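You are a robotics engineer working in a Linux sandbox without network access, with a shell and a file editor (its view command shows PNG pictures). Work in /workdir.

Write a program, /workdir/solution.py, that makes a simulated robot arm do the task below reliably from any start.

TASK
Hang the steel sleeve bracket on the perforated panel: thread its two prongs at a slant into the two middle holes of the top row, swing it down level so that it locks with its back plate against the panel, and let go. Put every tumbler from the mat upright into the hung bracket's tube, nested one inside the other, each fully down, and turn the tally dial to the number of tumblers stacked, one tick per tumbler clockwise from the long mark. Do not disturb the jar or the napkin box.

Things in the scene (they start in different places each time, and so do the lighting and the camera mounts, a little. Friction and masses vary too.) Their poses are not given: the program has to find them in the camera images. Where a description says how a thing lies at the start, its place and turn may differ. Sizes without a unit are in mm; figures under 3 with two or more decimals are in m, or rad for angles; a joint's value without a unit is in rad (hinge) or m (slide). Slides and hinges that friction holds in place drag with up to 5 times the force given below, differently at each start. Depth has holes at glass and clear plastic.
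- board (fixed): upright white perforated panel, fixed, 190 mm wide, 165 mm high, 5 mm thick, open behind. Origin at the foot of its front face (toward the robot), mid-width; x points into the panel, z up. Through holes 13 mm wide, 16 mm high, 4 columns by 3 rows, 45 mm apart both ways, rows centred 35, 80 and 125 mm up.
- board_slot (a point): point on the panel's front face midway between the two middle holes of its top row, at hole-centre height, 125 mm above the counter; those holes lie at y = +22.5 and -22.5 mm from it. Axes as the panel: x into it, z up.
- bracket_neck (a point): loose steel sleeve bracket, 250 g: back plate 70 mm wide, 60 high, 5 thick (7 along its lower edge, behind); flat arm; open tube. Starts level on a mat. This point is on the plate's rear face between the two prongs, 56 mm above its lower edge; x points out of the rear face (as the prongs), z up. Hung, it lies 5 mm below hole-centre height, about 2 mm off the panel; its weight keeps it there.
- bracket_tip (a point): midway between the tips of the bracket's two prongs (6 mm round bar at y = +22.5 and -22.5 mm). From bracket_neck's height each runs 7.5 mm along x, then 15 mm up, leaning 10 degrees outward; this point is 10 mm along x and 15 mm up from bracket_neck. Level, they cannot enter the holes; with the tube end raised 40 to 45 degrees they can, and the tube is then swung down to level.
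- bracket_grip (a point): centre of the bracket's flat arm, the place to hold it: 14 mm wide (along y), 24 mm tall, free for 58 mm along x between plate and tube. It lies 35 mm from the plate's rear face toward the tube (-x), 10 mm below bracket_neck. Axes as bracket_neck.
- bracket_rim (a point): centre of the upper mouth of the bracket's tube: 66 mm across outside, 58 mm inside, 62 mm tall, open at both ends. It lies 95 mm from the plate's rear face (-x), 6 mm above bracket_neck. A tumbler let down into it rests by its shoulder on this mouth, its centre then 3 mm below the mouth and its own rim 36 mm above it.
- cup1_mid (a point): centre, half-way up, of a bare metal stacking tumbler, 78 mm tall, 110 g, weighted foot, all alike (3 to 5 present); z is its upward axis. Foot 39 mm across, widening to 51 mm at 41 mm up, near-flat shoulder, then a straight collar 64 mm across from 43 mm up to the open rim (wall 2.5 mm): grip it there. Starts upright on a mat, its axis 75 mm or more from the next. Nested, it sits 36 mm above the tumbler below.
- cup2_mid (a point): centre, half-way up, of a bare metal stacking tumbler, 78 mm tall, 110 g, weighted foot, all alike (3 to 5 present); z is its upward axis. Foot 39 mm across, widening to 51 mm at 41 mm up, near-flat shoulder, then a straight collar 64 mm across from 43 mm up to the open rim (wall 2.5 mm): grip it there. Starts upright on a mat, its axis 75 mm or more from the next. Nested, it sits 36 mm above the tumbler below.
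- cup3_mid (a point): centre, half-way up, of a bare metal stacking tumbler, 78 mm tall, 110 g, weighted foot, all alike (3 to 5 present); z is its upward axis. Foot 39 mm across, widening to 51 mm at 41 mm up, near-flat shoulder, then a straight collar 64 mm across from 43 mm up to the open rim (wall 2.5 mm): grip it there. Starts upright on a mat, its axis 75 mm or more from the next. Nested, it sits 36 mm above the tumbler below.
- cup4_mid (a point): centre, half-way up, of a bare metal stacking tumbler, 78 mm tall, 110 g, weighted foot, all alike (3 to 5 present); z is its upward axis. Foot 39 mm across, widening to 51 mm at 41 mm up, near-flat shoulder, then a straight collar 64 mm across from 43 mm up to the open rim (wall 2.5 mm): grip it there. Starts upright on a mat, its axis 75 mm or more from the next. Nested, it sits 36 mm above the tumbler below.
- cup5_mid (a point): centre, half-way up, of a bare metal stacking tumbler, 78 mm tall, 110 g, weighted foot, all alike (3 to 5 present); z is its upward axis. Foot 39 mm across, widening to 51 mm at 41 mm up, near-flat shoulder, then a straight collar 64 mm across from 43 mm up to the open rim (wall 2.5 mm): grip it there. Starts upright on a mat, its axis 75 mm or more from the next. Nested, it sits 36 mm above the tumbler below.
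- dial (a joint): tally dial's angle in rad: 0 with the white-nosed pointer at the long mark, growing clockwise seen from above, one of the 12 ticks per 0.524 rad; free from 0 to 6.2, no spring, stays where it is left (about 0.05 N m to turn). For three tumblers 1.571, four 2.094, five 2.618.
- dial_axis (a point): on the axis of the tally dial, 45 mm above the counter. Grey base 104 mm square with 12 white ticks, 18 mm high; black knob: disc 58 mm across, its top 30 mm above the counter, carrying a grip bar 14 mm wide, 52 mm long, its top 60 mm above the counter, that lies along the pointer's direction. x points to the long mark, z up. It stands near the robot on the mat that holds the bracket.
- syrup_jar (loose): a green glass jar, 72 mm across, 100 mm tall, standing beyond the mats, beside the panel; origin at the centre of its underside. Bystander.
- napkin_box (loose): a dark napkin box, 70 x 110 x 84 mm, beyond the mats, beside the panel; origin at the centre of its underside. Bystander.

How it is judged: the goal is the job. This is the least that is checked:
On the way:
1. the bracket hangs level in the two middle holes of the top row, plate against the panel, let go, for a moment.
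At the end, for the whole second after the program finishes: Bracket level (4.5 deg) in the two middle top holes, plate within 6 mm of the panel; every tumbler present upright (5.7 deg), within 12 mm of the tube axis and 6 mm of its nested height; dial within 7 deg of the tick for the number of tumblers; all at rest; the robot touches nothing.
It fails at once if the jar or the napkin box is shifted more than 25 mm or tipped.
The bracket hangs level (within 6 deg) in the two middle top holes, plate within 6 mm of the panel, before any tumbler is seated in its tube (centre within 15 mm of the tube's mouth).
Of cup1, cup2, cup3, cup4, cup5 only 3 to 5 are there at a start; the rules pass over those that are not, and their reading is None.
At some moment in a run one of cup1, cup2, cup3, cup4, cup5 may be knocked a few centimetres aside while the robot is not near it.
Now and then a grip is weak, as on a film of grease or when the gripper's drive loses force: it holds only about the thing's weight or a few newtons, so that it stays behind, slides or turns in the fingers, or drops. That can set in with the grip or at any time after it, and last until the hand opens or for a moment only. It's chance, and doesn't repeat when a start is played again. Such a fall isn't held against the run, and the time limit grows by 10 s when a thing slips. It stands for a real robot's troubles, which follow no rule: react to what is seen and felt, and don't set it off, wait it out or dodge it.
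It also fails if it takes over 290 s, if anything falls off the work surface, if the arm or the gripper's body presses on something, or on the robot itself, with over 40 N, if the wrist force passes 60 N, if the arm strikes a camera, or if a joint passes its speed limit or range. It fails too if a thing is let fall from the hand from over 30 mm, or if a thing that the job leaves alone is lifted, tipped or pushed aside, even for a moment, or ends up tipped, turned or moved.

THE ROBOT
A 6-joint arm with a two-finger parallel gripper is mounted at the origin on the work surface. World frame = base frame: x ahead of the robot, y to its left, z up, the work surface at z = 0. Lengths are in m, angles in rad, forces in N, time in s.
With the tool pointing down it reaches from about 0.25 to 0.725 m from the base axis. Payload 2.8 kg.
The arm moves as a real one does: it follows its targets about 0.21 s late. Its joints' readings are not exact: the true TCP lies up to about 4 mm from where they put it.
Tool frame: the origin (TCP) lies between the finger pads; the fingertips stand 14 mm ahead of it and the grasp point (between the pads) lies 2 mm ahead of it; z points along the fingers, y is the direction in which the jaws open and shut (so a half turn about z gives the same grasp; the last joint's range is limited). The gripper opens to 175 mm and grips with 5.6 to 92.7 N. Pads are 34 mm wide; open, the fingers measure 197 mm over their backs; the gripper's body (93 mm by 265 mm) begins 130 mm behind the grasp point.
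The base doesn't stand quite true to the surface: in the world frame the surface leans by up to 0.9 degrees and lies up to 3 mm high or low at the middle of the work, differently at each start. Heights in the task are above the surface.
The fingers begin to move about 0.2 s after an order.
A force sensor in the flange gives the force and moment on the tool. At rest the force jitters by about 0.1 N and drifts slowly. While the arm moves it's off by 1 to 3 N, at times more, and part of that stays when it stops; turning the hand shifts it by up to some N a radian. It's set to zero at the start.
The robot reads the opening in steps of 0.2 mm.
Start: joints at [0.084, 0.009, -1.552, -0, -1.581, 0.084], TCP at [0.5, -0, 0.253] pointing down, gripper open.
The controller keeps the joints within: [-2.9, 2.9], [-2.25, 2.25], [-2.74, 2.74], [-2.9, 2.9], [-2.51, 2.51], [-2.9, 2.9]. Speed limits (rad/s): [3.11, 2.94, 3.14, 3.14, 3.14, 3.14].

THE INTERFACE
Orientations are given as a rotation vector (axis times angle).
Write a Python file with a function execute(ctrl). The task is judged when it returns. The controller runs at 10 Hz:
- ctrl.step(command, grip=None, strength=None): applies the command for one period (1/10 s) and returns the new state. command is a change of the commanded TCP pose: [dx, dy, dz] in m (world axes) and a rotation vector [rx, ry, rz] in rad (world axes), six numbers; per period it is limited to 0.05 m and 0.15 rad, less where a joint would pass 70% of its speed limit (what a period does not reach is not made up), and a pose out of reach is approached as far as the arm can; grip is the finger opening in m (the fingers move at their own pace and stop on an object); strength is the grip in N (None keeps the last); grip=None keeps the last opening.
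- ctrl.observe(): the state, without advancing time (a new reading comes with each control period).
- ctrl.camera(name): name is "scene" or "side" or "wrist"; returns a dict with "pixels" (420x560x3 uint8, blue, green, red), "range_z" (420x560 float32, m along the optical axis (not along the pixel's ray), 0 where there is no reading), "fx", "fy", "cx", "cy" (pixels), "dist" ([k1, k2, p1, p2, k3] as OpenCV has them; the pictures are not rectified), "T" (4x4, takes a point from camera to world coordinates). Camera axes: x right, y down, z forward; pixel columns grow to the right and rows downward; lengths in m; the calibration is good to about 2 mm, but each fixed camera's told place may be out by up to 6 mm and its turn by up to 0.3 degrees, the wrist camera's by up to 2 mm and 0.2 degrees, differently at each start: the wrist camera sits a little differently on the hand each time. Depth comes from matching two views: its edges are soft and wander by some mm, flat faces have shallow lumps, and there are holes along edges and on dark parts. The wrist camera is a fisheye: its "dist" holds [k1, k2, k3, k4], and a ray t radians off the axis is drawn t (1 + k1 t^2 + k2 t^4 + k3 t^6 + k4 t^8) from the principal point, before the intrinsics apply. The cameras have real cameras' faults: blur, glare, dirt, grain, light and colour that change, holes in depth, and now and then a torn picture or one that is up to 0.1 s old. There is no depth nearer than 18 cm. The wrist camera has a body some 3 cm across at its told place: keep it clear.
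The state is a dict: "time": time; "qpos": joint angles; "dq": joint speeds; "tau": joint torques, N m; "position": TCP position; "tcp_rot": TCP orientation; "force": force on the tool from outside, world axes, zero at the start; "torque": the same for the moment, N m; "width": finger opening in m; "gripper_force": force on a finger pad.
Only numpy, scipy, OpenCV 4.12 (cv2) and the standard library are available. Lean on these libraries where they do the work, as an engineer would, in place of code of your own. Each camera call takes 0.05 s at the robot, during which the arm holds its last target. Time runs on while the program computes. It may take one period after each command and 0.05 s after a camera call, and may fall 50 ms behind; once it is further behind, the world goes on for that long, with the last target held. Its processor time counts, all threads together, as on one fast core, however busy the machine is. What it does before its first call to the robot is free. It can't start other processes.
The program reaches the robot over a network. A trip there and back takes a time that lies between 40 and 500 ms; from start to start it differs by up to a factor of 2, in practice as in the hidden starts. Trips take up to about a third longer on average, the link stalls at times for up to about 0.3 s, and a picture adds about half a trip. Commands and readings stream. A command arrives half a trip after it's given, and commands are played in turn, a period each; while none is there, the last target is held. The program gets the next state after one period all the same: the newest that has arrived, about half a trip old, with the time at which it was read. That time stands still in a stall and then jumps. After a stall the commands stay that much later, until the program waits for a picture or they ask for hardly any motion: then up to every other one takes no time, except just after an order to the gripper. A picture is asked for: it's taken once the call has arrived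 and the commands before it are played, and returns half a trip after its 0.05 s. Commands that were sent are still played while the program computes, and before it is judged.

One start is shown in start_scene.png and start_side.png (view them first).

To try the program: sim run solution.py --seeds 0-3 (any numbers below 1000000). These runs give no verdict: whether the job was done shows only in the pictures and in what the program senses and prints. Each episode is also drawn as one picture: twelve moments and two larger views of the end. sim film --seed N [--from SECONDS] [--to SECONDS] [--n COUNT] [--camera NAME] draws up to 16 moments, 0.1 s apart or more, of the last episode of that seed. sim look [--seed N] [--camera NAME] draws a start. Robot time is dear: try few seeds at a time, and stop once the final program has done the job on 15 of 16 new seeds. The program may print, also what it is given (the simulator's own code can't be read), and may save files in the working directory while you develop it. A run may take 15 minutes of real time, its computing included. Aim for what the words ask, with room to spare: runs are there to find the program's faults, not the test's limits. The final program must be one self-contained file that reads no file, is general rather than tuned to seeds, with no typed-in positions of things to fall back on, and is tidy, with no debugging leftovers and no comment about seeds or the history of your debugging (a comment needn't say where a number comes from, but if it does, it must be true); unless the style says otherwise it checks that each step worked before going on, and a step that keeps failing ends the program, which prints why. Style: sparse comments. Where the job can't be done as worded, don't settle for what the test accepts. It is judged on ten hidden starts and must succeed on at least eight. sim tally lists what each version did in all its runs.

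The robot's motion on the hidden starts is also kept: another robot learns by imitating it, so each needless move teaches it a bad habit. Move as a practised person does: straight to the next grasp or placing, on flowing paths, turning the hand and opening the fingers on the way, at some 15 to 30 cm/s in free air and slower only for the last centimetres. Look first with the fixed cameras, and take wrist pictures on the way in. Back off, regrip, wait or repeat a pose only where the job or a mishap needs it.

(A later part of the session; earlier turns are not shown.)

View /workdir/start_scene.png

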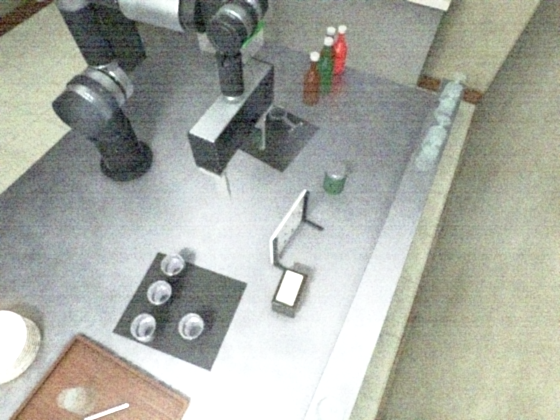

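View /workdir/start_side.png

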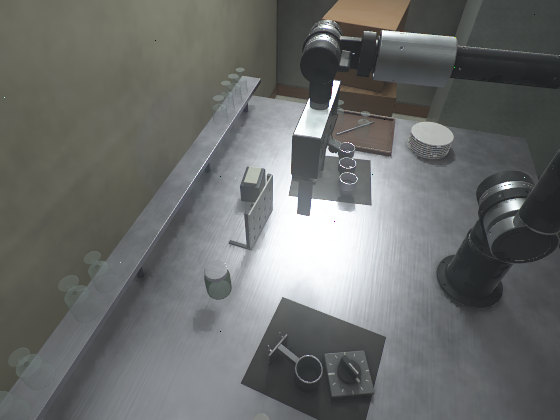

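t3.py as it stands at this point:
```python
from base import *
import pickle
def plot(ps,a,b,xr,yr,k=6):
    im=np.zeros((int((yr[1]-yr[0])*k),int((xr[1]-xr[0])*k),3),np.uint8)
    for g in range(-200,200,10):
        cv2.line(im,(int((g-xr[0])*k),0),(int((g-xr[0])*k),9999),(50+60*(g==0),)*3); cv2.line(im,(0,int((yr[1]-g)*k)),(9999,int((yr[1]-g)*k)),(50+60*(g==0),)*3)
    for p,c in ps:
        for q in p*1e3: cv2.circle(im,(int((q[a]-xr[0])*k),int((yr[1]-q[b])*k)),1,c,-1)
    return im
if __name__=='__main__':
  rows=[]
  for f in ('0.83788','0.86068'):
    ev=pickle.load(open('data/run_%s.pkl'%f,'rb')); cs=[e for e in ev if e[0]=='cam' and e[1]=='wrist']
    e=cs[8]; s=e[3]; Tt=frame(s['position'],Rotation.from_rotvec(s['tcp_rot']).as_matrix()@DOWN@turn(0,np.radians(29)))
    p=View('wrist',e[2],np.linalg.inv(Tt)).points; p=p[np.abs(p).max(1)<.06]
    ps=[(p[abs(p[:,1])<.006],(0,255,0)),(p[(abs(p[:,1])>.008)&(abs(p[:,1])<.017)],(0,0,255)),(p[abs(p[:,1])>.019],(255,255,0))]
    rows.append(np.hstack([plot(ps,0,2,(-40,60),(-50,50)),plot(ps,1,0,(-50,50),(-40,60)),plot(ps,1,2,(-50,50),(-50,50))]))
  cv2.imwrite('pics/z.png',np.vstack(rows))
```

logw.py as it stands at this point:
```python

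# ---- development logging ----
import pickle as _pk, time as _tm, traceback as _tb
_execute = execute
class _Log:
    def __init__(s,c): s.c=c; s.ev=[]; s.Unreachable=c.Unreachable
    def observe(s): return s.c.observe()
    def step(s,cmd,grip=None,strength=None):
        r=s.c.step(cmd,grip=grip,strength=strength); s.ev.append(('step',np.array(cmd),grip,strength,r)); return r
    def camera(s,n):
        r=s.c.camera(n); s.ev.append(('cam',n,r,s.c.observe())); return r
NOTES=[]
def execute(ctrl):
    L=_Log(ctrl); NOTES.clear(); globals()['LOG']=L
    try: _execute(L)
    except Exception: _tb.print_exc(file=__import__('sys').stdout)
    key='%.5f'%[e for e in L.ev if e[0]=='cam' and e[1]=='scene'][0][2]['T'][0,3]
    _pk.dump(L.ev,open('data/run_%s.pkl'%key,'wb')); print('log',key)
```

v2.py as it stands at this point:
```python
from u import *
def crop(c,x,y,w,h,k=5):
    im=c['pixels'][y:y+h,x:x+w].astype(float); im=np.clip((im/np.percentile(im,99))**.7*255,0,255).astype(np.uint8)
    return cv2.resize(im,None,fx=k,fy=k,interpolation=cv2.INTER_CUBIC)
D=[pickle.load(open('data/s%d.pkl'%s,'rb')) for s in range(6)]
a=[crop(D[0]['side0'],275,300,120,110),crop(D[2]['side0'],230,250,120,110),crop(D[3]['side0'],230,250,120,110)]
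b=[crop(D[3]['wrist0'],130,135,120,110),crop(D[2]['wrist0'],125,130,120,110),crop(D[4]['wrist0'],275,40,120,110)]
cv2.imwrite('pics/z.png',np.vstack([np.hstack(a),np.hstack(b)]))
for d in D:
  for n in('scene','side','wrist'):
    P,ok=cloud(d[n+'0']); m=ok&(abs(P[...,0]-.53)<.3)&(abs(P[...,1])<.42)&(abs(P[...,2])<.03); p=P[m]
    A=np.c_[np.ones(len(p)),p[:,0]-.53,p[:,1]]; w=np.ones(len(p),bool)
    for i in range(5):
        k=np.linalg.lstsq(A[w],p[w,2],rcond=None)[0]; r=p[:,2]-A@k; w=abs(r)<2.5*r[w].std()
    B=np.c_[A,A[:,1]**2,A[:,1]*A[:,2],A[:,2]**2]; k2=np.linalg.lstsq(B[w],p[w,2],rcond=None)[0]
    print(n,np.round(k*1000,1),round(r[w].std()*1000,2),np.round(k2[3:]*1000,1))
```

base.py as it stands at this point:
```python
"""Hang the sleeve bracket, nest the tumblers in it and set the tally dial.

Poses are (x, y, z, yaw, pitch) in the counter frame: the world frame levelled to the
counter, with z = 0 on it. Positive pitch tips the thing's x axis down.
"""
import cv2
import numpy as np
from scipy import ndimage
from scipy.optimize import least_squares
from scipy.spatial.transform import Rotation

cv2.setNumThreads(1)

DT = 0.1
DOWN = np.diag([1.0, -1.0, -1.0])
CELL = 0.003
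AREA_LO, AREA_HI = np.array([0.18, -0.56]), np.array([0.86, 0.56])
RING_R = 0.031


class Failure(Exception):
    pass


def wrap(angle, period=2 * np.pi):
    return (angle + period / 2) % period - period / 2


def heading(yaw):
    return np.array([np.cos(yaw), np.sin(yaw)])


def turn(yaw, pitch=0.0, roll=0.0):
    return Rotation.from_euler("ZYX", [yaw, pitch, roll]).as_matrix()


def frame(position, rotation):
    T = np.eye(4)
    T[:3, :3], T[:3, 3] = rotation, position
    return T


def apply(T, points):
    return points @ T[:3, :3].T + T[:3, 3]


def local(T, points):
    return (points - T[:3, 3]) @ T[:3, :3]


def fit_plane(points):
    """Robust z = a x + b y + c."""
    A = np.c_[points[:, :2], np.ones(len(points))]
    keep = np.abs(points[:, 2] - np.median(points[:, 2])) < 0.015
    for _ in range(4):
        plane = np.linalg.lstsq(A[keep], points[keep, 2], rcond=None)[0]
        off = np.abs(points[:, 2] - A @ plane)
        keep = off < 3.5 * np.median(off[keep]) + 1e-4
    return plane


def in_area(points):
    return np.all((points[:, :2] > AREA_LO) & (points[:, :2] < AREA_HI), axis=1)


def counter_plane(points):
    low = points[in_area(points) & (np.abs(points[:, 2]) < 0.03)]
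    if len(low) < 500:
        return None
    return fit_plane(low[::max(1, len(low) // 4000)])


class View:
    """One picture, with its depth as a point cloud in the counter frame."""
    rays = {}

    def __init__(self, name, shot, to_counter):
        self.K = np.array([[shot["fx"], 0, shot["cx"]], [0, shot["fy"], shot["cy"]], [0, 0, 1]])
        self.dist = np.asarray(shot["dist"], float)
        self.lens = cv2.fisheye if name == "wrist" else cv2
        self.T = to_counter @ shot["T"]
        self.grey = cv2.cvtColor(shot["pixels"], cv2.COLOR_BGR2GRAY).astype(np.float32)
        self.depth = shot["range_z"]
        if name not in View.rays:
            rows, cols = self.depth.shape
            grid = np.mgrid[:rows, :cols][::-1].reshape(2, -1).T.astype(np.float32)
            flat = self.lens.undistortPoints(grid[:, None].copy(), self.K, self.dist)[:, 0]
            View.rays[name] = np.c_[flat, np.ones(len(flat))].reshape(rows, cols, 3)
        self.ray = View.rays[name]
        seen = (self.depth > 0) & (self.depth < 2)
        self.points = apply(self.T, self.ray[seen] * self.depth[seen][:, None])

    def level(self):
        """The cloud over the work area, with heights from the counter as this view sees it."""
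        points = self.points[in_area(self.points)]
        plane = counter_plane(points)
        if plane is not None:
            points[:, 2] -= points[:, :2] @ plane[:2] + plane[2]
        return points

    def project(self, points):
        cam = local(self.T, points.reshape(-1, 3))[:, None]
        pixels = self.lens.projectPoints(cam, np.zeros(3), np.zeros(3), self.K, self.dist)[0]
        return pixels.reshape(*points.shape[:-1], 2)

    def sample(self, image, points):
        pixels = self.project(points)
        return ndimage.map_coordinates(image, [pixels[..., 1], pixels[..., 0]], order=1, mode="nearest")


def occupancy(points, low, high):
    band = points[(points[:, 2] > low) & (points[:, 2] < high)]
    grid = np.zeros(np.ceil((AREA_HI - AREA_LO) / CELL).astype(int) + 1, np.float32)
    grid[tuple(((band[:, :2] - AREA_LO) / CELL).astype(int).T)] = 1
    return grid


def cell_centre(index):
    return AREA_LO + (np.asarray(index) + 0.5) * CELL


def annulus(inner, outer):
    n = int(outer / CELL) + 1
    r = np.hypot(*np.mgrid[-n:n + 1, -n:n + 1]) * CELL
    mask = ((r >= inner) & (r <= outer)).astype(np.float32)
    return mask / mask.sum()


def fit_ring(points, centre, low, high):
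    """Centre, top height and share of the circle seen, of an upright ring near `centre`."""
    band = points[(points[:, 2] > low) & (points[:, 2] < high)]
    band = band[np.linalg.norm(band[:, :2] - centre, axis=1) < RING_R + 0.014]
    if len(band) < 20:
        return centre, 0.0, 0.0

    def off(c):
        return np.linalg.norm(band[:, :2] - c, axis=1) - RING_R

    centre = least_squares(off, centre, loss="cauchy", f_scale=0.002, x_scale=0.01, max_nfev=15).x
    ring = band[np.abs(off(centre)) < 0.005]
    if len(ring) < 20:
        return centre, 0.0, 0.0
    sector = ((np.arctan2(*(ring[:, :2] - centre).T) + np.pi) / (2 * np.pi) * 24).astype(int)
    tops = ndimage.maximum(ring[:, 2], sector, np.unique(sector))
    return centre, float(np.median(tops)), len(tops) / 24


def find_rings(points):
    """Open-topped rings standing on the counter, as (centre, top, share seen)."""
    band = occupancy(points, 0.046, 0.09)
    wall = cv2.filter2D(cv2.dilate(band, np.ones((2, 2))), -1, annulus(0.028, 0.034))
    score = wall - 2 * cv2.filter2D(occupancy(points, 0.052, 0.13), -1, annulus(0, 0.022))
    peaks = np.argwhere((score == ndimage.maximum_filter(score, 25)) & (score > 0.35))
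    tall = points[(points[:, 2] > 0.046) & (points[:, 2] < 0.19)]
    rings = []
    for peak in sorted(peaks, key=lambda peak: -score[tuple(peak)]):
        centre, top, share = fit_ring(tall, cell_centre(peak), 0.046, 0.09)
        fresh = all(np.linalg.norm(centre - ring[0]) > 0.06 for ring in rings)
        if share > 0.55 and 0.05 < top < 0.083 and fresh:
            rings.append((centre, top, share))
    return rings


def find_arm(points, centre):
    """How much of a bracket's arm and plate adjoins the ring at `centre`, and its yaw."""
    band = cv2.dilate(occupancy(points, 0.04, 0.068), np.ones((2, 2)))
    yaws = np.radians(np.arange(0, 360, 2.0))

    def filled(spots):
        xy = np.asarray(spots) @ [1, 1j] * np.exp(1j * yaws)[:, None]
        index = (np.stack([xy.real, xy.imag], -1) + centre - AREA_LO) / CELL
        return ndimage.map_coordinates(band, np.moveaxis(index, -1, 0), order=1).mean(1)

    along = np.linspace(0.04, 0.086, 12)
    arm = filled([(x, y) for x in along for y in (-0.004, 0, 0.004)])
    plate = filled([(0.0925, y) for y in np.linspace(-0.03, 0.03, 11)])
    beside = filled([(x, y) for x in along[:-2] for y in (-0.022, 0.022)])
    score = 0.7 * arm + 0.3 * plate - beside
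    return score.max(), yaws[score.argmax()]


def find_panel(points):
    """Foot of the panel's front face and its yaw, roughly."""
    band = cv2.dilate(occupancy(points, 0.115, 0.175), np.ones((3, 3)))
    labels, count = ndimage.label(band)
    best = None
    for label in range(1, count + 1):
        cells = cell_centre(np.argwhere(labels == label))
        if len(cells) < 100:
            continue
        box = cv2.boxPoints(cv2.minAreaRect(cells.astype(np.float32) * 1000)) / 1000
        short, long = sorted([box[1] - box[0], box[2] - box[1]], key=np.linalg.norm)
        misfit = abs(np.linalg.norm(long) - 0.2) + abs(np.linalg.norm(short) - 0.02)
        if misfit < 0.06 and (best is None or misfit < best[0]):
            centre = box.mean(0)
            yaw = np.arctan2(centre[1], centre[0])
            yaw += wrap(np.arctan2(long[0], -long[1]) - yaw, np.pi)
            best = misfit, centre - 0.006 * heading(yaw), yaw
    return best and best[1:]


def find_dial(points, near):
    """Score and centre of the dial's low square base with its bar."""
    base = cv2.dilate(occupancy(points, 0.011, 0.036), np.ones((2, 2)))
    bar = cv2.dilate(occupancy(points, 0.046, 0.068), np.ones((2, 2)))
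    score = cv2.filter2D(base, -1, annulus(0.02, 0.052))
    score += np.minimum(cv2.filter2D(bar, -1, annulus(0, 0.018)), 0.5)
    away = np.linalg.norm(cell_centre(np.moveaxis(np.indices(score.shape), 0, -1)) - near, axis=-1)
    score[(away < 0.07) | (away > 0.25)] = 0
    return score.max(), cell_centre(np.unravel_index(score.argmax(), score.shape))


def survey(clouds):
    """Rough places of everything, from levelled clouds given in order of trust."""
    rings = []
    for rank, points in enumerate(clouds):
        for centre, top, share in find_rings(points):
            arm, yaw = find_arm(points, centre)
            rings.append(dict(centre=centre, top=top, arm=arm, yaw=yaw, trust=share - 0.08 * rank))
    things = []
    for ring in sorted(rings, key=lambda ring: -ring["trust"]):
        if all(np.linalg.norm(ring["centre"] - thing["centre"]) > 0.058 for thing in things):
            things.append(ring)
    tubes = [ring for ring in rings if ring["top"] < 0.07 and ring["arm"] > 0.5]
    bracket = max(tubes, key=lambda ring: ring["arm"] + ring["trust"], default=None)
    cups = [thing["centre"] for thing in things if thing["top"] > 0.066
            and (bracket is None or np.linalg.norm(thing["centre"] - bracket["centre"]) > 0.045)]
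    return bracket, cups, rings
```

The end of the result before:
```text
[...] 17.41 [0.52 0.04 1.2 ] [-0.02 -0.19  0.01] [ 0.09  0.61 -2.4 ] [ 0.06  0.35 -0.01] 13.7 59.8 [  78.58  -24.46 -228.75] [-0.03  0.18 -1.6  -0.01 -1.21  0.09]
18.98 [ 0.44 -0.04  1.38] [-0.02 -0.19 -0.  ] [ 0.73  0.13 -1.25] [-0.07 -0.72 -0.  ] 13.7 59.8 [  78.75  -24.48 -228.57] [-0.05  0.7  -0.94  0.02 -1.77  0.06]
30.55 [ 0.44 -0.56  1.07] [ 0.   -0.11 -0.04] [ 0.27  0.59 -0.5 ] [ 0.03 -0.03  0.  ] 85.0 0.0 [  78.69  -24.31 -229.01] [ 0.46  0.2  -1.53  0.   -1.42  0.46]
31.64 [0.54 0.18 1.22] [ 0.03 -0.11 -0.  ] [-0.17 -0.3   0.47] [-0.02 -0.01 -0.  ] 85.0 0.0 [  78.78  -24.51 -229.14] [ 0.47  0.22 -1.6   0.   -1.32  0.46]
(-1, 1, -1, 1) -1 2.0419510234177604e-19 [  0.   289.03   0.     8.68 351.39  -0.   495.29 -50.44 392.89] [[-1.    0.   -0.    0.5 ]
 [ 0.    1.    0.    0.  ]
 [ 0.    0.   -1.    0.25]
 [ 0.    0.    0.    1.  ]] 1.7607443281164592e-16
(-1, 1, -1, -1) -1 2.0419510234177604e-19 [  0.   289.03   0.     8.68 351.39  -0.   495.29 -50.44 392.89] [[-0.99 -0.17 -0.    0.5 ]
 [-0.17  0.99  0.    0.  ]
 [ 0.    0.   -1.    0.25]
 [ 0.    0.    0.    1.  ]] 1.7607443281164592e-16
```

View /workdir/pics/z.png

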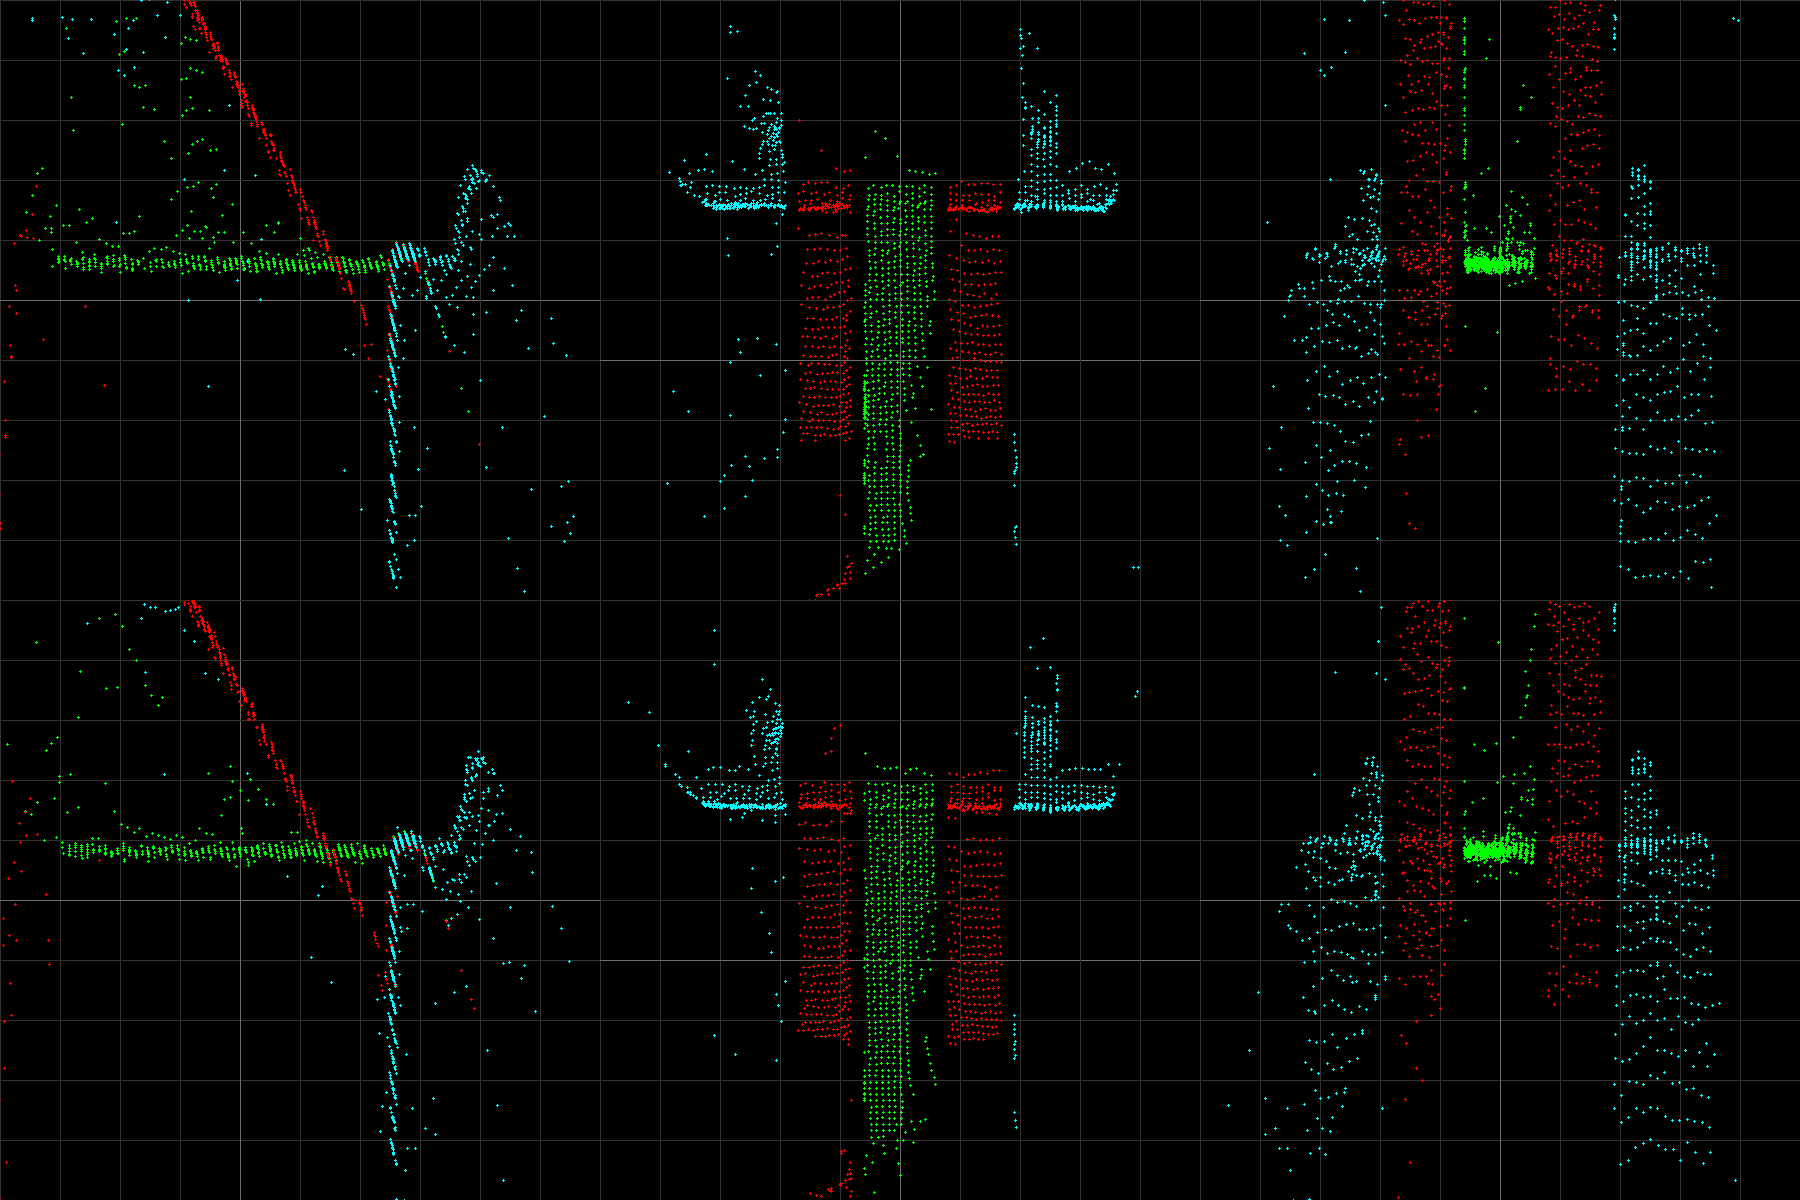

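```bash
cd /workdir; cat > fit.py <<'E'


def box_distance(p, low, high):
    q = np.maximum(np.subtract(low, p), np.subtract(p, high))
    return np.linalg.norm(np.maximum(q, 0), axis=-1) + np.minimum(q.max(-1), 0)


def bar_distance(p, a, b):
    along = np.subtract(b, a)
    share = np.clip((p - a) @ along / (along @ along), 0, 1)
    return np.linalg.norm(p - a - share[:, None] * along, axis=1)


def bracket_distance(p):
    """Signed distance from the bracket's surface, in the frame of its neck."""
    p = np.c_[p[:, 0], np.abs(p[:, 1]), p[:, 2]]
    radial = np.c_[np.hypot(p[:, 0] + 0.095, p[:, 1]), p[:, 2]]
    return np.minimum.reduce([
        box_distance(p, (-0.005, -0.035, -0.056), (0, 0.035, 0.004)),
        box_distance(p, (-0.064, -0.007, -0.022), (-0.002, 0.007, 0.002)),
        box_distance(radial, (0.029, -0.056), (0.033, 0.006)),
        bar_distance(p, (0, 0.0225, 0), (0.0075, 0.0225, 0)) - 0.003,
        bar_distance(p, (0.0075, 0.0225, 0), (0.0101, 0.0225, 0.0148)) - 0.003])


def panel_distance(p):
    """Signed distance from the panel and its two posts, in the frame of its foot."""
    p = np.c_[p[:, 0], np.abs(p[:, 1]), p[:, 2]]
    return box_distance(p, (0, -0.095, -0.01), (0.005, 0.095, 0.165))


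def register(distance, points, T, free, stages=((0.012, 0.003), (0.004, 0.001))):
    """Refine the pose T of a shape on a cloud; `free` picks from x, y, z, roll, pitch, yaw.

    Returns the pose and the points that lie on the shape, in its frame.
    """
    def nudge(values):
        step = np.zeros(6)
        step[free] = values
        return frame(step[:3], Rotation.from_rotvec(step[3:] / 0.05).as_matrix())

    for reach, scale in stages:
        near = local(T, points)
        near = near[np.abs(distance(near)) < reach]
        if len(near) < 40:
            return T, near[:0]
        near = near[::len(near) // 1200 + 1]
        fit = least_squares(lambda values: distance(local(nudge(values), near)), np.zeros(len(free)),
                            loss="cauchy", f_scale=scale, x_scale=0.002, ftol=1e-3, gtol=None, max_nfev=12)
        T = T @ nudge(fit.x)
    near = local(T, points)
    return T, near[np.abs(distance(near)) < 0.002]


def around(points, centre, radius):
    return points[np.all(np.abs(points - centre) < radius, axis=1)]


def off_fingers(points, tool, width):
    p = np.abs(local(tool, points) - [0, 0, 0.1])
    return points[~((p[:, 0] < 0.021) & (p[:, 2] < 0.118) & (np.abs(p[:, 1] - width / 2 - 0.006) < 0.0085))]


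def measure_panel(view, T):
    """The panel's foot frame from a close view of its front, or None."""
    points = around(view.points, apply(T, np.array([0, 0, 0.08])), 0.14)
    p = local(T, points)
    face = points[(np.abs(p[:, 0]) < 0.02) & (np.abs(p[:, 1]) < 0.085) & (p[:, 2] > 0.02) & (p[:, 2] < 0.155)]
    T, on = register(lambda q: q[:, 0], face, T, [0, 4, 5], ((0.02, 0.003), (0.003, 0.001)))
    if len(on) < 800:
        return None
    p = local(T, points)
    top = p[(p[:, 0] > 0.0005) & (p[:, 0] < 0.0045) & (np.abs(p[:, 1]) < 0.09) & (np.abs(p[:, 2] - 0.165) < 0.012)]
    y, z = np.meshgrid(np.arange(-0.125, 0.125, 0.0005), np.arange(0.03, 0.155, 0.002))
    spots = apply(T, np.stack([0 * y, y, z], -1))
    seen = view.sample(view.depth, spots, 0)
    behind = seen - local(view.T, spots)[..., 2]
    return T, top, y, behind, seen
E
sed -i 's/def sample(self, image, points):/def sample(self, image, points, order=1):/; s/\[pixels\[..., 1\], pixels\[..., 0\]\], order=1/[pixels[..., 1], pixels[..., 0]], order=order/' base.py
cat base.py fit.py > lib.py; cat > t4.py <<'E'
from lib import *
import pickle,time
from t3 import plot
np.set_printoptions(precision=2,suppress=True,linewidth=200)
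def show(T): return np.r_[T[:3,3]*1e3,np.degrees(Rotation.from_matrix(T[:3,:3]).as_euler('ZYX'))]
ims=[];pl2=[]
for f in ('0.83788','0.86068'):
    ev=pickle.load(open('data/run_%s.pkl'%f,'rb')); cs=[e for e in ev if e[0]=='cam' and e[1]=='wrist']
    pl=counter_plane(View('wrist',cs[0][2],np.eye(4)).points)
    W=frame([0,0,pl[2]],Rotation.from_rotvec([pl[1],-pl[0],0]).as_matrix()); C=np.linalg.inv(W)
    P=View('wrist',cs[0][2],C).level(); b,_,_=survey([P]); pc,py=find_panel(P)
    for i in range(0,12):
        e=cs[i]; s=e[3]; v=View('wrist',e[2],C); tool=C@frame(s['position'],Rotation.from_rotvec(s['tcp_rot']).as_matrix()@DOWN)
        t=time.process_time()
        if i<=6: T=frame([*(b['centre']+.095*heading(b['yaw'])),.057],turn(b['yaw']))
        else: T=tool@frame([0,0,0],turn(0,np.radians(29)))@frame([.031,0,.006],np.eye(3))
        pts=off_fingers(around(v.points,T[:3,3],.14),tool,s['width'])
        if i<=6: pts=pts[pts[:,2]>.022]
        T,on=register(bracket_distance,pts,T,[0,1,2,3,4,5])
        print(i,'br',show(T),'hand',show(np.linalg.inv(tool)@T) if i>5 else '',len(on),round(time.process_time()-t,3),'plane',counter_plane(v.points)*1e3)
        if i in(0,7,8,9):
            r=measure_panel(v,frame([*pc,0],turn(py)))
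            if r:
                T,top,y,bh,seen=r; print('   panel',show(T),len(top),np.percentile(top[:,2],[25,50,75])*1e3, apply(T,np.array([0,0,np.median(top[:,2])-.04]))*1e3)
                im=cv2.applyColorMap(np.clip(bh*5000+60,0,255).astype(np.uint8),cv2.COLORMAP_TURBO); im[seen==0]=0; ims.append(cv2.resize(im[::-1],(500,250),interpolation=0))
                if i==8: Tp=T
        if i in(8,9,11):
            p=local(Tp,v.points); p=p[(abs(p[:,0])<.03)&(abs(p[:,1])<.11)&(p[:,2]>.11)]
            ps=[(p[abs(p[:,1])<.07],(0,255,0)),(p[abs(p[:,1])>.07],(0,0,255))]
            pl2.append(np.hstack([plot(ps,0,2,(-20,30),(110,180),4),plot(ps,1,0,(-110,110),(-30,40),4)]))
cv2.imwrite('pics/z.png',np.vstack([np.hstack(ims[:4]),np.hstack(ims[4:8])]))
cv2.imwrite('pics/z2.png',np.hstack([np.vstack(pl2[:3]),np.vstack(pl2[3:])]))
E
OMP_NUM_THREADS=1 python3 t4.py
```

View /workdir/pics/z.png

View /workdir/pics/z2.png

```text
0 br [611.28 214.2   55.65   1.97  -0.45  -0.25] hand  929 0.032 plane [-0.05  0.04  0.03]
   panel [644.87 -44.19   0.    -5.66  -0.09   0.  ] 284 [163.19 164.03 164.61] [644.66 -44.17 124.03]
1 br [610.53 214.71  54.47   1.75   0.06   0.22] hand  1659 0.029 plane [-0.99  0.72 -0.68]
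2 br [610.76 214.51  54.32   1.85  -0.02   0.44] hand  2286 0.036 plane [-1.5   0.7  -0.52]
3 br [609.63 214.43  54.9    1.97  -0.17  -0.05] hand  1406 0.028 plane [-2.77 -0.7   1.01]
4 br [609.69 213.99  54.55   1.9    0.07   0.32] hand  1590 0.03 plane [-3.02 -0.46  0.93]
5 br [609.67 213.61  54.33   1.82   0.16  -0.16] hand  1874 0.033 plane [-3.07 -0.45  0.81]
6 br [609.86 213.18  54.61   0.35   0.32   0.31] hand [ 28.45   0.92 -11.52   0.4   29.42   0.5 ] 1157 0.026 plane [-3.32 -0.58  1.01]
7 br [609.62 212.57 143.21   0.14   0.57   0.24] hand [ 28.35   0.58 -11.97   0.17  29.59   0.35] 1151 0.024 plane [-2.63 -0.6   0.77]
   panel [643.34 -44.07   0.    -5.66   0.08  -0.  ] 122 [161.92 162.91 163.47] [643.51 -44.09 122.91]
8 br [550.23 -35.87 154.32  -3.76   0.31   0.46] hand [ 28.6    0.83 -11.6    0.38  29.39   0.64] 1219 0.028 plane [-1.47 -1.51  1.74]
   panel [643.49 -44.08  -0.    -5.67  -0.08   0.  ] 447 [160.57 164.42 165.21] [643.31 -44.07 124.42]
9 br [588.72 -39.01 144.33  -4.02   0.79   0.31] hand [ 27.69   1.06 -11.69   0.13  29.88   0.38] 1220 0.031 plane [-1.54 -1.48  1.57]
   panel [643.7  -44.1   -0.    -5.73  -0.12   0.  ] 518 [163.31 164.56 165.08] [643.44 -44.08 124.56]
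10 br [599.57 -39.97 134.13  -3.99  20.34   0.19] hand [ 28.55   0.82 -11.74   0.15  29.54   0.21] 1241 0.038 plane [-1.46 -0.56  1.08]
11 br [604.08 -40.14 122.54  -3.95  44.13  -0.09] hand [ 28.62   1.08 -11.86   0.16  29.32  -0.15] 1236 0.046 plane [-1.2   0.24  0.  ]
0 br [ 558.06 -116.15   55.47   43.26   -0.29    0.17] hand  933 0.035 plane [ 0.15 -0.18 -0.05]
   panel [678.11 -75.12  -0.    -7.09  -0.1    0.  ] 276 [163.14 164.09 164.83] [677.89 -75.09 124.09]
1 br [ 557.27 -116.28   56.85   43.87   -0.25   -0.04] hand  1705 0.03 plane [ 2.03 -0.91 -0.12]
2 br [ 557.27 -116.56   56.59   43.63   -0.12   -0.08] hand  2231 0.034 plane [ 1.31 -0.81  0.1 ]
3 br [ 557.1  -117.4    56.63   43.83   -0.07   -0.35] hand  1450 0.035 plane [ 1.82 -4.48 -0.43]
4 br [ 557.4  -117.62   56.57   43.5     0.06   -0.13] hand  1703 0.037 plane [ 1.31 -4.72 -0.2 ]
5 br [ 556.96 -117.39   56.49   43.81    0.11   -0.34] hand  1941 0.04 plane [ 1.14 -4.83 -0.16]
6 br [ 558.51 -119.01   56.54   42.03    0.4    -0.01] hand [29.74  0.56 -9.82  0.04 29.48  0.05] 1235 0.032 plane [ 1.09 -4.94 -0.13]
7 br [ 558.08 -118.69  145.35   41.88    0.39   -0.25] hand [ 29.67   0.62 -10.09  -0.13  29.45  -0.37] 1310 0.024 plane [ 1.46 -4.4  -0.2 ]
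   panel [678.07 -75.11  -0.    -7.41  -0.23   0.  ] 361 [161.5  165.07 165.78] [677.58 -75.05 125.07]
8 br [584.27 -64.13 157.28  -6.43   0.36   0.14] hand [29.7   0.46 -9.78  0.15 29.48  0.2 ] 1290 0.024 plane [ 0.25 -2.1   0.83]
   panel [678.15 -75.12  -0.    -7.3   -0.1    0.  ] 372 [163.34 165.41 166.09] [677.93 -75.1  125.41]
9 br [623.38 -67.84 146.83  -6.36   0.22  -0.2 ] hand [29.24  0.82 -9.82  0.17 29.34 -0.08] 1309 0.03 plane [ 0.64 -2.17  0.36]
   panel [678.   -75.1   -0.    -7.31  -0.06   0.  ] 509 [164.38 165.52 166.03] [677.87 -75.09 125.52]
10 br [634.5  -69.61 136.01  -6.62  20.22  -0.01] hand [ 29.87   0.4  -10.1   -0.09  29.42  -0.03] 1301 0.039 plane [ 0.22 -0.8  -0.09]
11 br [639.63 -70.38 123.82  -6.43  44.28   0.26] hand [ 29.97   0.32 -10.25   0.1   29.47   0.23] 1314 0.044 plane [ 0.37  0.98 -1.01]
```

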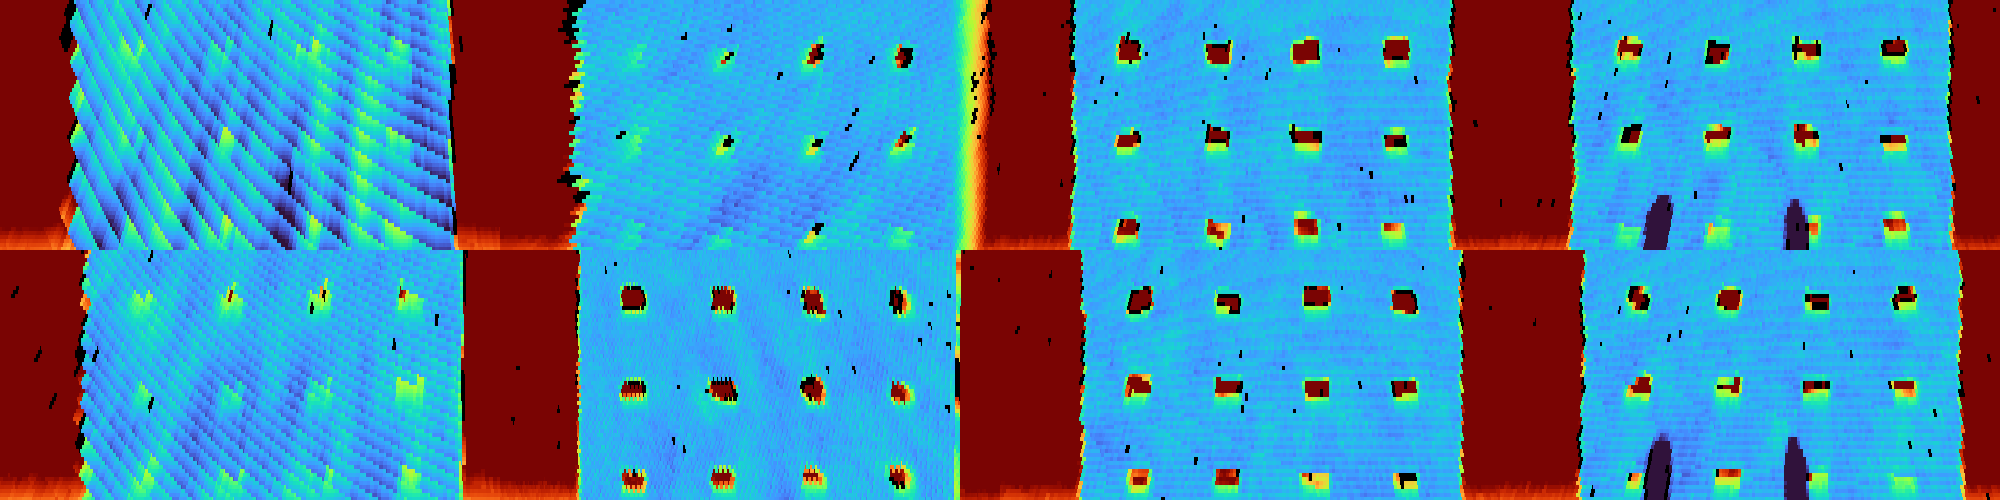

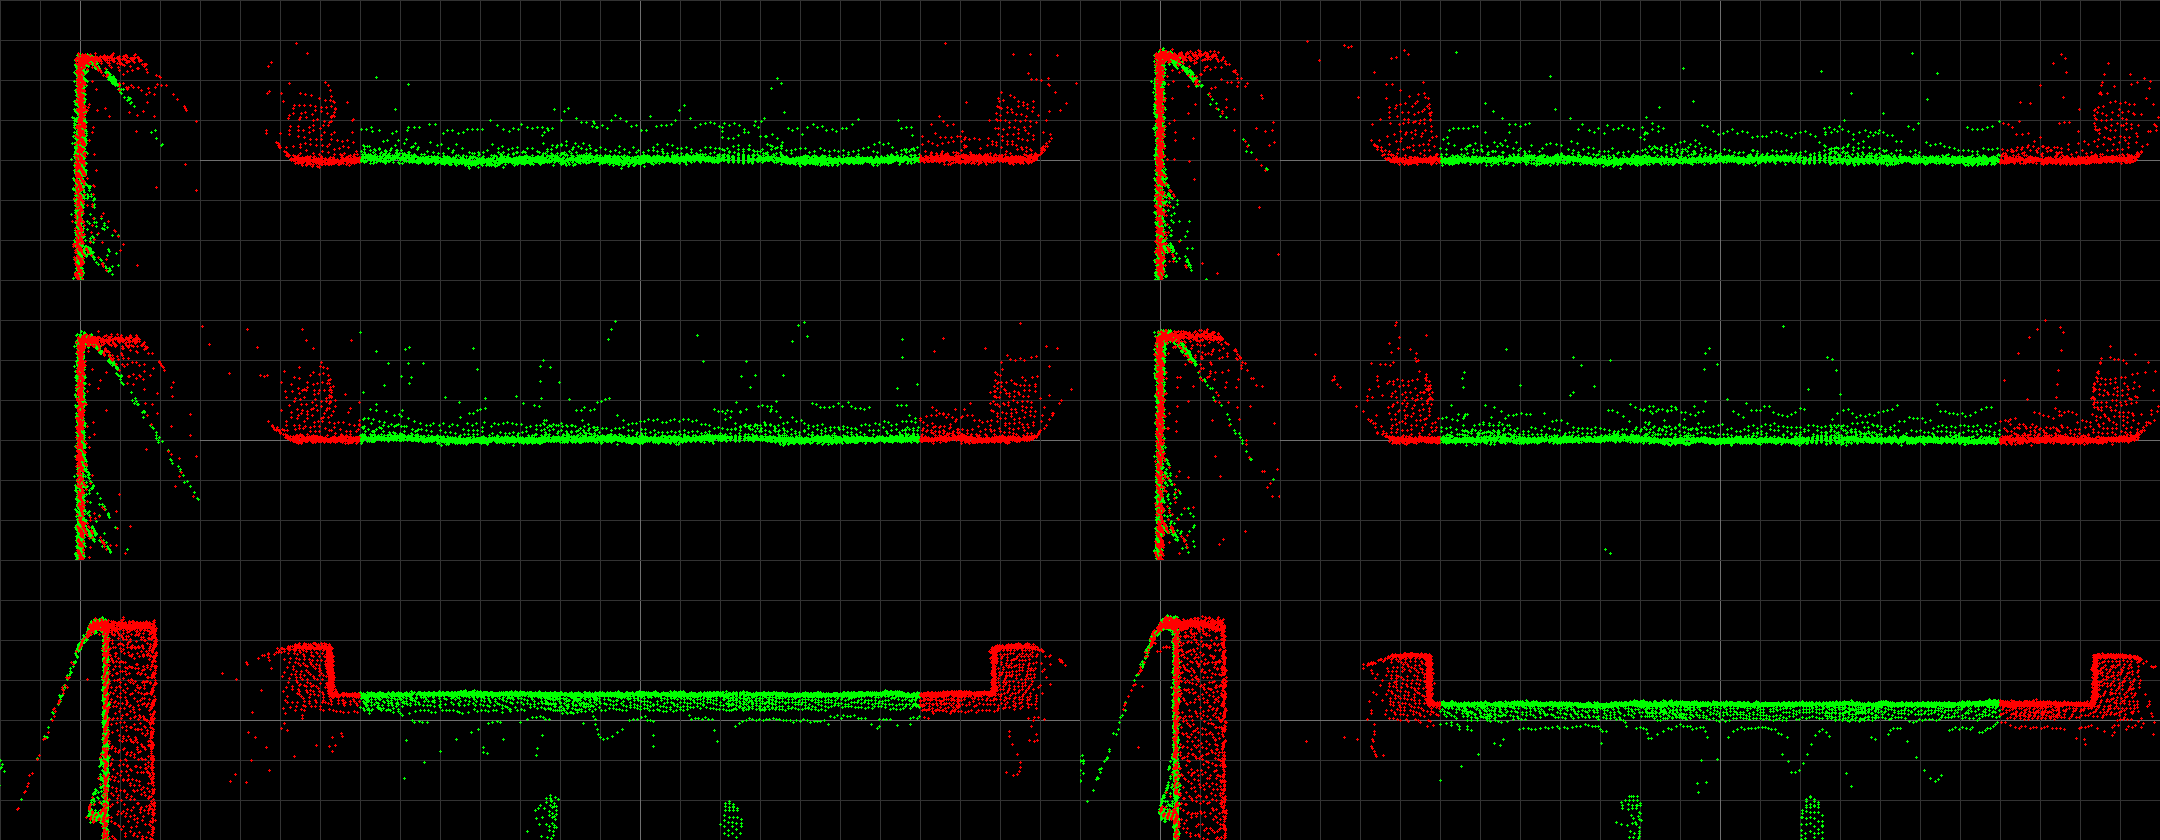

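```bash
cd /workdir; cat > dial.py <<'E'


def base_distance(p):
    return box_distance(p, (-0.052, -0.052, -0.01), (0.052, 0.052, 0.018))


def knob_distance(p):
    disc = box_distance(np.c_[np.hypot(p[:, 0], p[:, 1]), p[:, 2]], (-0.029, 0), (0.029, 0.03))
    return np.minimum(disc, box_distance(p, (-0.026, -0.007, 0), (0.026, 0.007, 0.06)))


def rough_dial(points, centre):
    p = points[np.linalg.norm(points[:, :2] - centre, axis=1) < 0.085]
    base = p[(p[:, 2] > 0.012) & (p[:, 2] < 0.034)][:, :2] - centre
    bar = p[(p[:, 2] > 0.048) & (p[:, 2] < 0.068)][:, :2] - centre
    bar = bar[np.linalg.norm(bar, axis=1) < 0.036]
    ys = np.radians(np.arange(0, 90, 3.))
    inside = [np.sum(np.abs(base @ turn(y)[:2, :2]).max(1) < 0.055) for y in ys]
    a = np.linalg.svd(bar - bar.mean(0), full_matrices=False)[2][0]
    return ys[np.argmax(ndimage.uniform_filter1d(np.array(inside, float), 5, mode="wrap"))], np.arctan2(a[1], a[0]), bar.mean(0) + centre
E
cat base.py fit.py dial.py > lib.py; cat > t5.py <<'E'
from lib import *
import pickle,time
np.set_printoptions(precision=3,suppress=True,linewidth=200)
L=[]
for s in range(6):
    d=pickle.load(open('data/s%d.pkl'%s,'rb')); n='scene' if s==4 else 'side'
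    L.append((n,d[n+'0'],d))
    for n in('scene','side'):
        P=View(n,d[n+'0'],np.eye(4)).points; p=P[(P[:,1]>.45)&(P[:,1]<.8)&(P[:,0]>.3)&(P[:,0]<.85)&(P[:,2]>.15)&(P[:,2]<.3)]
        if len(p) and s<3: print(n,len(p),np.percentile(p,[2,50,98],axis=0).ravel())
for f,s in (('0.83788',3),('0.86068',4)):
    ev=pickle.load(open('data/run_%s.pkl'%f,'rb')); cs=[e for e in ev if e[0]=='cam' and e[1]=='wrist']
    L+= [('wrist',cs[i][2],L[s][2]) for i in(1,2)]
ims=[]
for n,sh,d in L:
    b,_,_=survey([View(k,d[k+'0'],np.eye(4)).level() for k in('wrist','scene','side')])
    pl=counter_plane(View(n,sh,np.eye(4)).points)
    W=frame([0,0,pl[2]],Rotation.from_rotvec([pl[1],-pl[0],0]).as_matrix()); C=np.linalg.inv(W)
    v=View(n,sh,C); P=v.level(); sc,c=find_dial(P,b['centre']); yb,yk,ck=rough_dial(P,c)
    T=frame([*ck,0],turn(yb)); print(n,sc,c,ck,np.degrees([yb,yk]))
    col=[]
    for z in(.018,.06):
        y,x=np.meshgrid(np.linspace(.06,-.06,240),np.linspace(.06,-.06,240)); sp=apply(frame([*ck,0],turn(yb if z<.03 else yk)),np.stack([x,y,0*x+z],-1))
        g=v.sample(v.grey,sp); col.append(np.clip(g/np.percentile(g,99.5)*255,0,255).astype(np.uint8))
    ims.append(np.vstack(col))
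cv2.imwrite('pics/z.png',np.vstack([np.hstack(ims[:5]),np.hstack(ims[5:])]))
E
python3 t5.py
```

View /workdir/pics/z.png

```text
scene 221 [0.45  0.564 0.152 0.476 0.715 0.224 0.492 0.799 0.253]
side 53 [0.453 0.557 0.174 0.463 0.569 0.217 0.472 0.575 0.221]
scene 195 [0.448 0.564 0.154 0.476 0.669 0.214 0.495 0.798 0.237]
side 222 [0.449 0.565 0.207 0.463 0.578 0.213 0.476 0.59  0.217]
scene 206 [0.359 0.502 0.155 0.47  0.662 0.22  0.49  0.799 0.245]
side 152 [0.454 0.566 0.2   0.468 0.58  0.218 0.48  0.589 0.221]
side 1.4519703 [0.304 0.377] [0.303 0.376] [81.    68.521]
side 1.4495074 [0.418 0.269] [0.416 0.272] [66.    90.082]
side 1.4470444 [0.464 0.293] [0.465 0.295] [  9.    135.471]
side 1.432266 [0.43  0.263] [0.432 0.264] [ 69.    133.023]
scene 1.4248768 [ 0.383 -0.175] [ 0.384 -0.18 ] [  9.    -92.263]
side 1.4470444 [0.418 0.212] [0.417 0.212] [ 51.    113.464]
wrist 1.4778326 [0.43  0.263] [0.433 0.263] [ 69.    131.251]
wrist 1.4224138 [0.436 0.263] [0.435 0.262] [ 66.   130.68]
wrist 1.4778326 [ 0.388 -0.178] [ 0.389 -0.18 ] [  9.    -92.745]
wrist 1.4039409 [ 0.391 -0.175] [ 0.389 -0.18 ] [  6.    -93.921]
```

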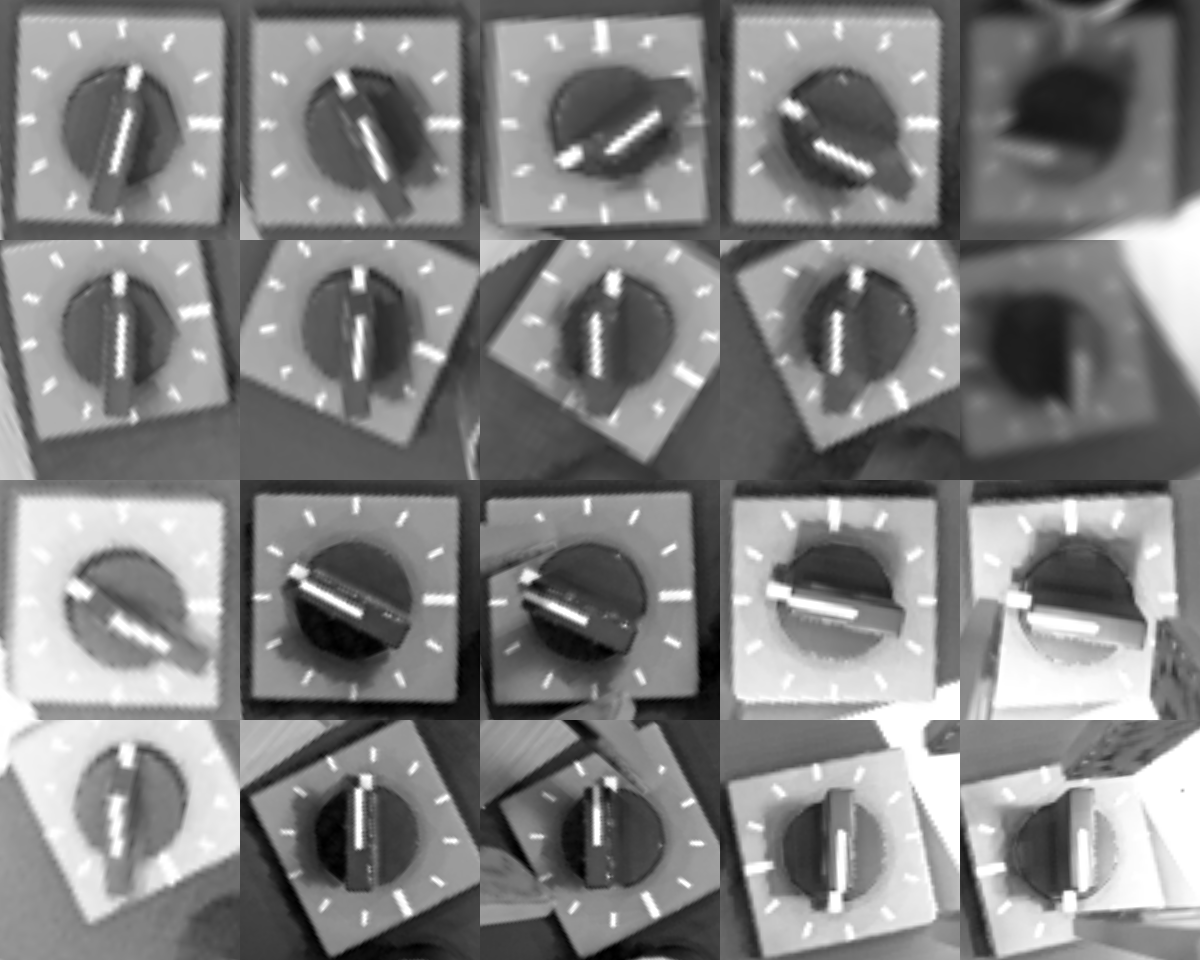

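```bash
cd /workdir; cat > t6.py <<'E'
import pickle,numpy as np
from scipy.optimize import least_squares
from scipy.signal import lfilter
ev=pickle.load(open('data/run_0.83788.pkl','rb'))
p=np.array([.5,0,.253]);C=[];M=[]
for e in ev:
    if e[0]=='step': p=p+e[1][:3]; C.append(p); M.append(e[4]['position'])
C=np.array(C);M=np.array(M)
A=np.stack([np.roll(C,k,0)[10:].ravel() for k in range(8)],1)
k=np.linalg.lstsq(A,M[10:].ravel(),rcond=None)[0]; print(k.round(3),np.abs(A@k-M[10:].ravel()).max())
for i in range(105,135): print(i,((M[i]-C[i])*1e3).round(1),((C[i]-C[i-1])*1e3).round(1))
E
python3 t6.py
```

```text
[-0.012  0.093  0.362  0.623 -0.287  0.305 -0.151  0.067] 0.0043195612169200925
105 [13.  53.9 -1.7] [ -5.3 -21.8   0.6]
106 [13.4 54.9 -1.6] [ -5.2 -21.5   0.6]
107 [13.7 54.5 -1.3] [ -5.  -20.6   0.6]
108 [13.8 52.5 -0.8] [ -4.6 -19.1   0.5]
109 [13.3 48.7 -0.4] [ -4.1 -17.    0.5]
110 [11.9 43.1 -0.3] [ -3.4 -14.2   0.4]
111 [10.1 36.  -0. ] [ -2.6 -10.9   0.3]
112 [ 8.  27.2  0.2] [-1.7 -7.   0.2]
113 [ 5.6 17.3  0.5] [-0.6 -2.5  0.1]
114 [3.5 9.3 0.7] [0. 0. 0.]
115 [1.7 3.4 0.4] [0. 0. 0.]
116 [ 0.8  1.3 -0. ] [0. 0. 0.]
117 [ 0.4  0.8 -0.3] [0. 0. 0.]
118 [-6.2  0.9  0.9] [ 6.3 -0.4 -1.5]
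119 [-20.    1.6   3.9] [13.8 -1.  -3.2]
120 [-31.2   2.1   5.7] [13.8 -1.  -3.2]
121 [-27.1   1.9   6. ] [ 6.3 -0.4 -1.5]
122 [-16.2   1.    2.6] [0. 0. 0.]
123 [-8.4  0.2 -0.7] [0. 0. 0.]
124 [-4.1 -0.  -1.6] [0. 0. 0.]
125 [-1.9 -0.  -0.8] [0. 0. 0.]
126 [-0.6  0.1 -0.1] [ 0.3 -0.   0. ]
127 [-0.9  0.2  0. ] [ 0.9 -0.1  0. ]
128 [-1.2  0.4  0.7] [ 1.3 -0.1  0. ]
129 [-2.6  0.4  0.6] [ 1.6 -0.1  0. ]
130 [-3.   0.3  0.6] [ 1.7 -0.1  0. ]
131 [-2.9  0.2  0.6] [ 1.6 -0.1  0. ]
132 [-2.4  0.1  0.5] [ 1.3 -0.1  0. ]
133 [-1.4 -0.   0.2] [ 0.9 -0.1  0. ]
134 [-0.1 -0.1 -0.2] [ 0.3 -0.   0. ]
```

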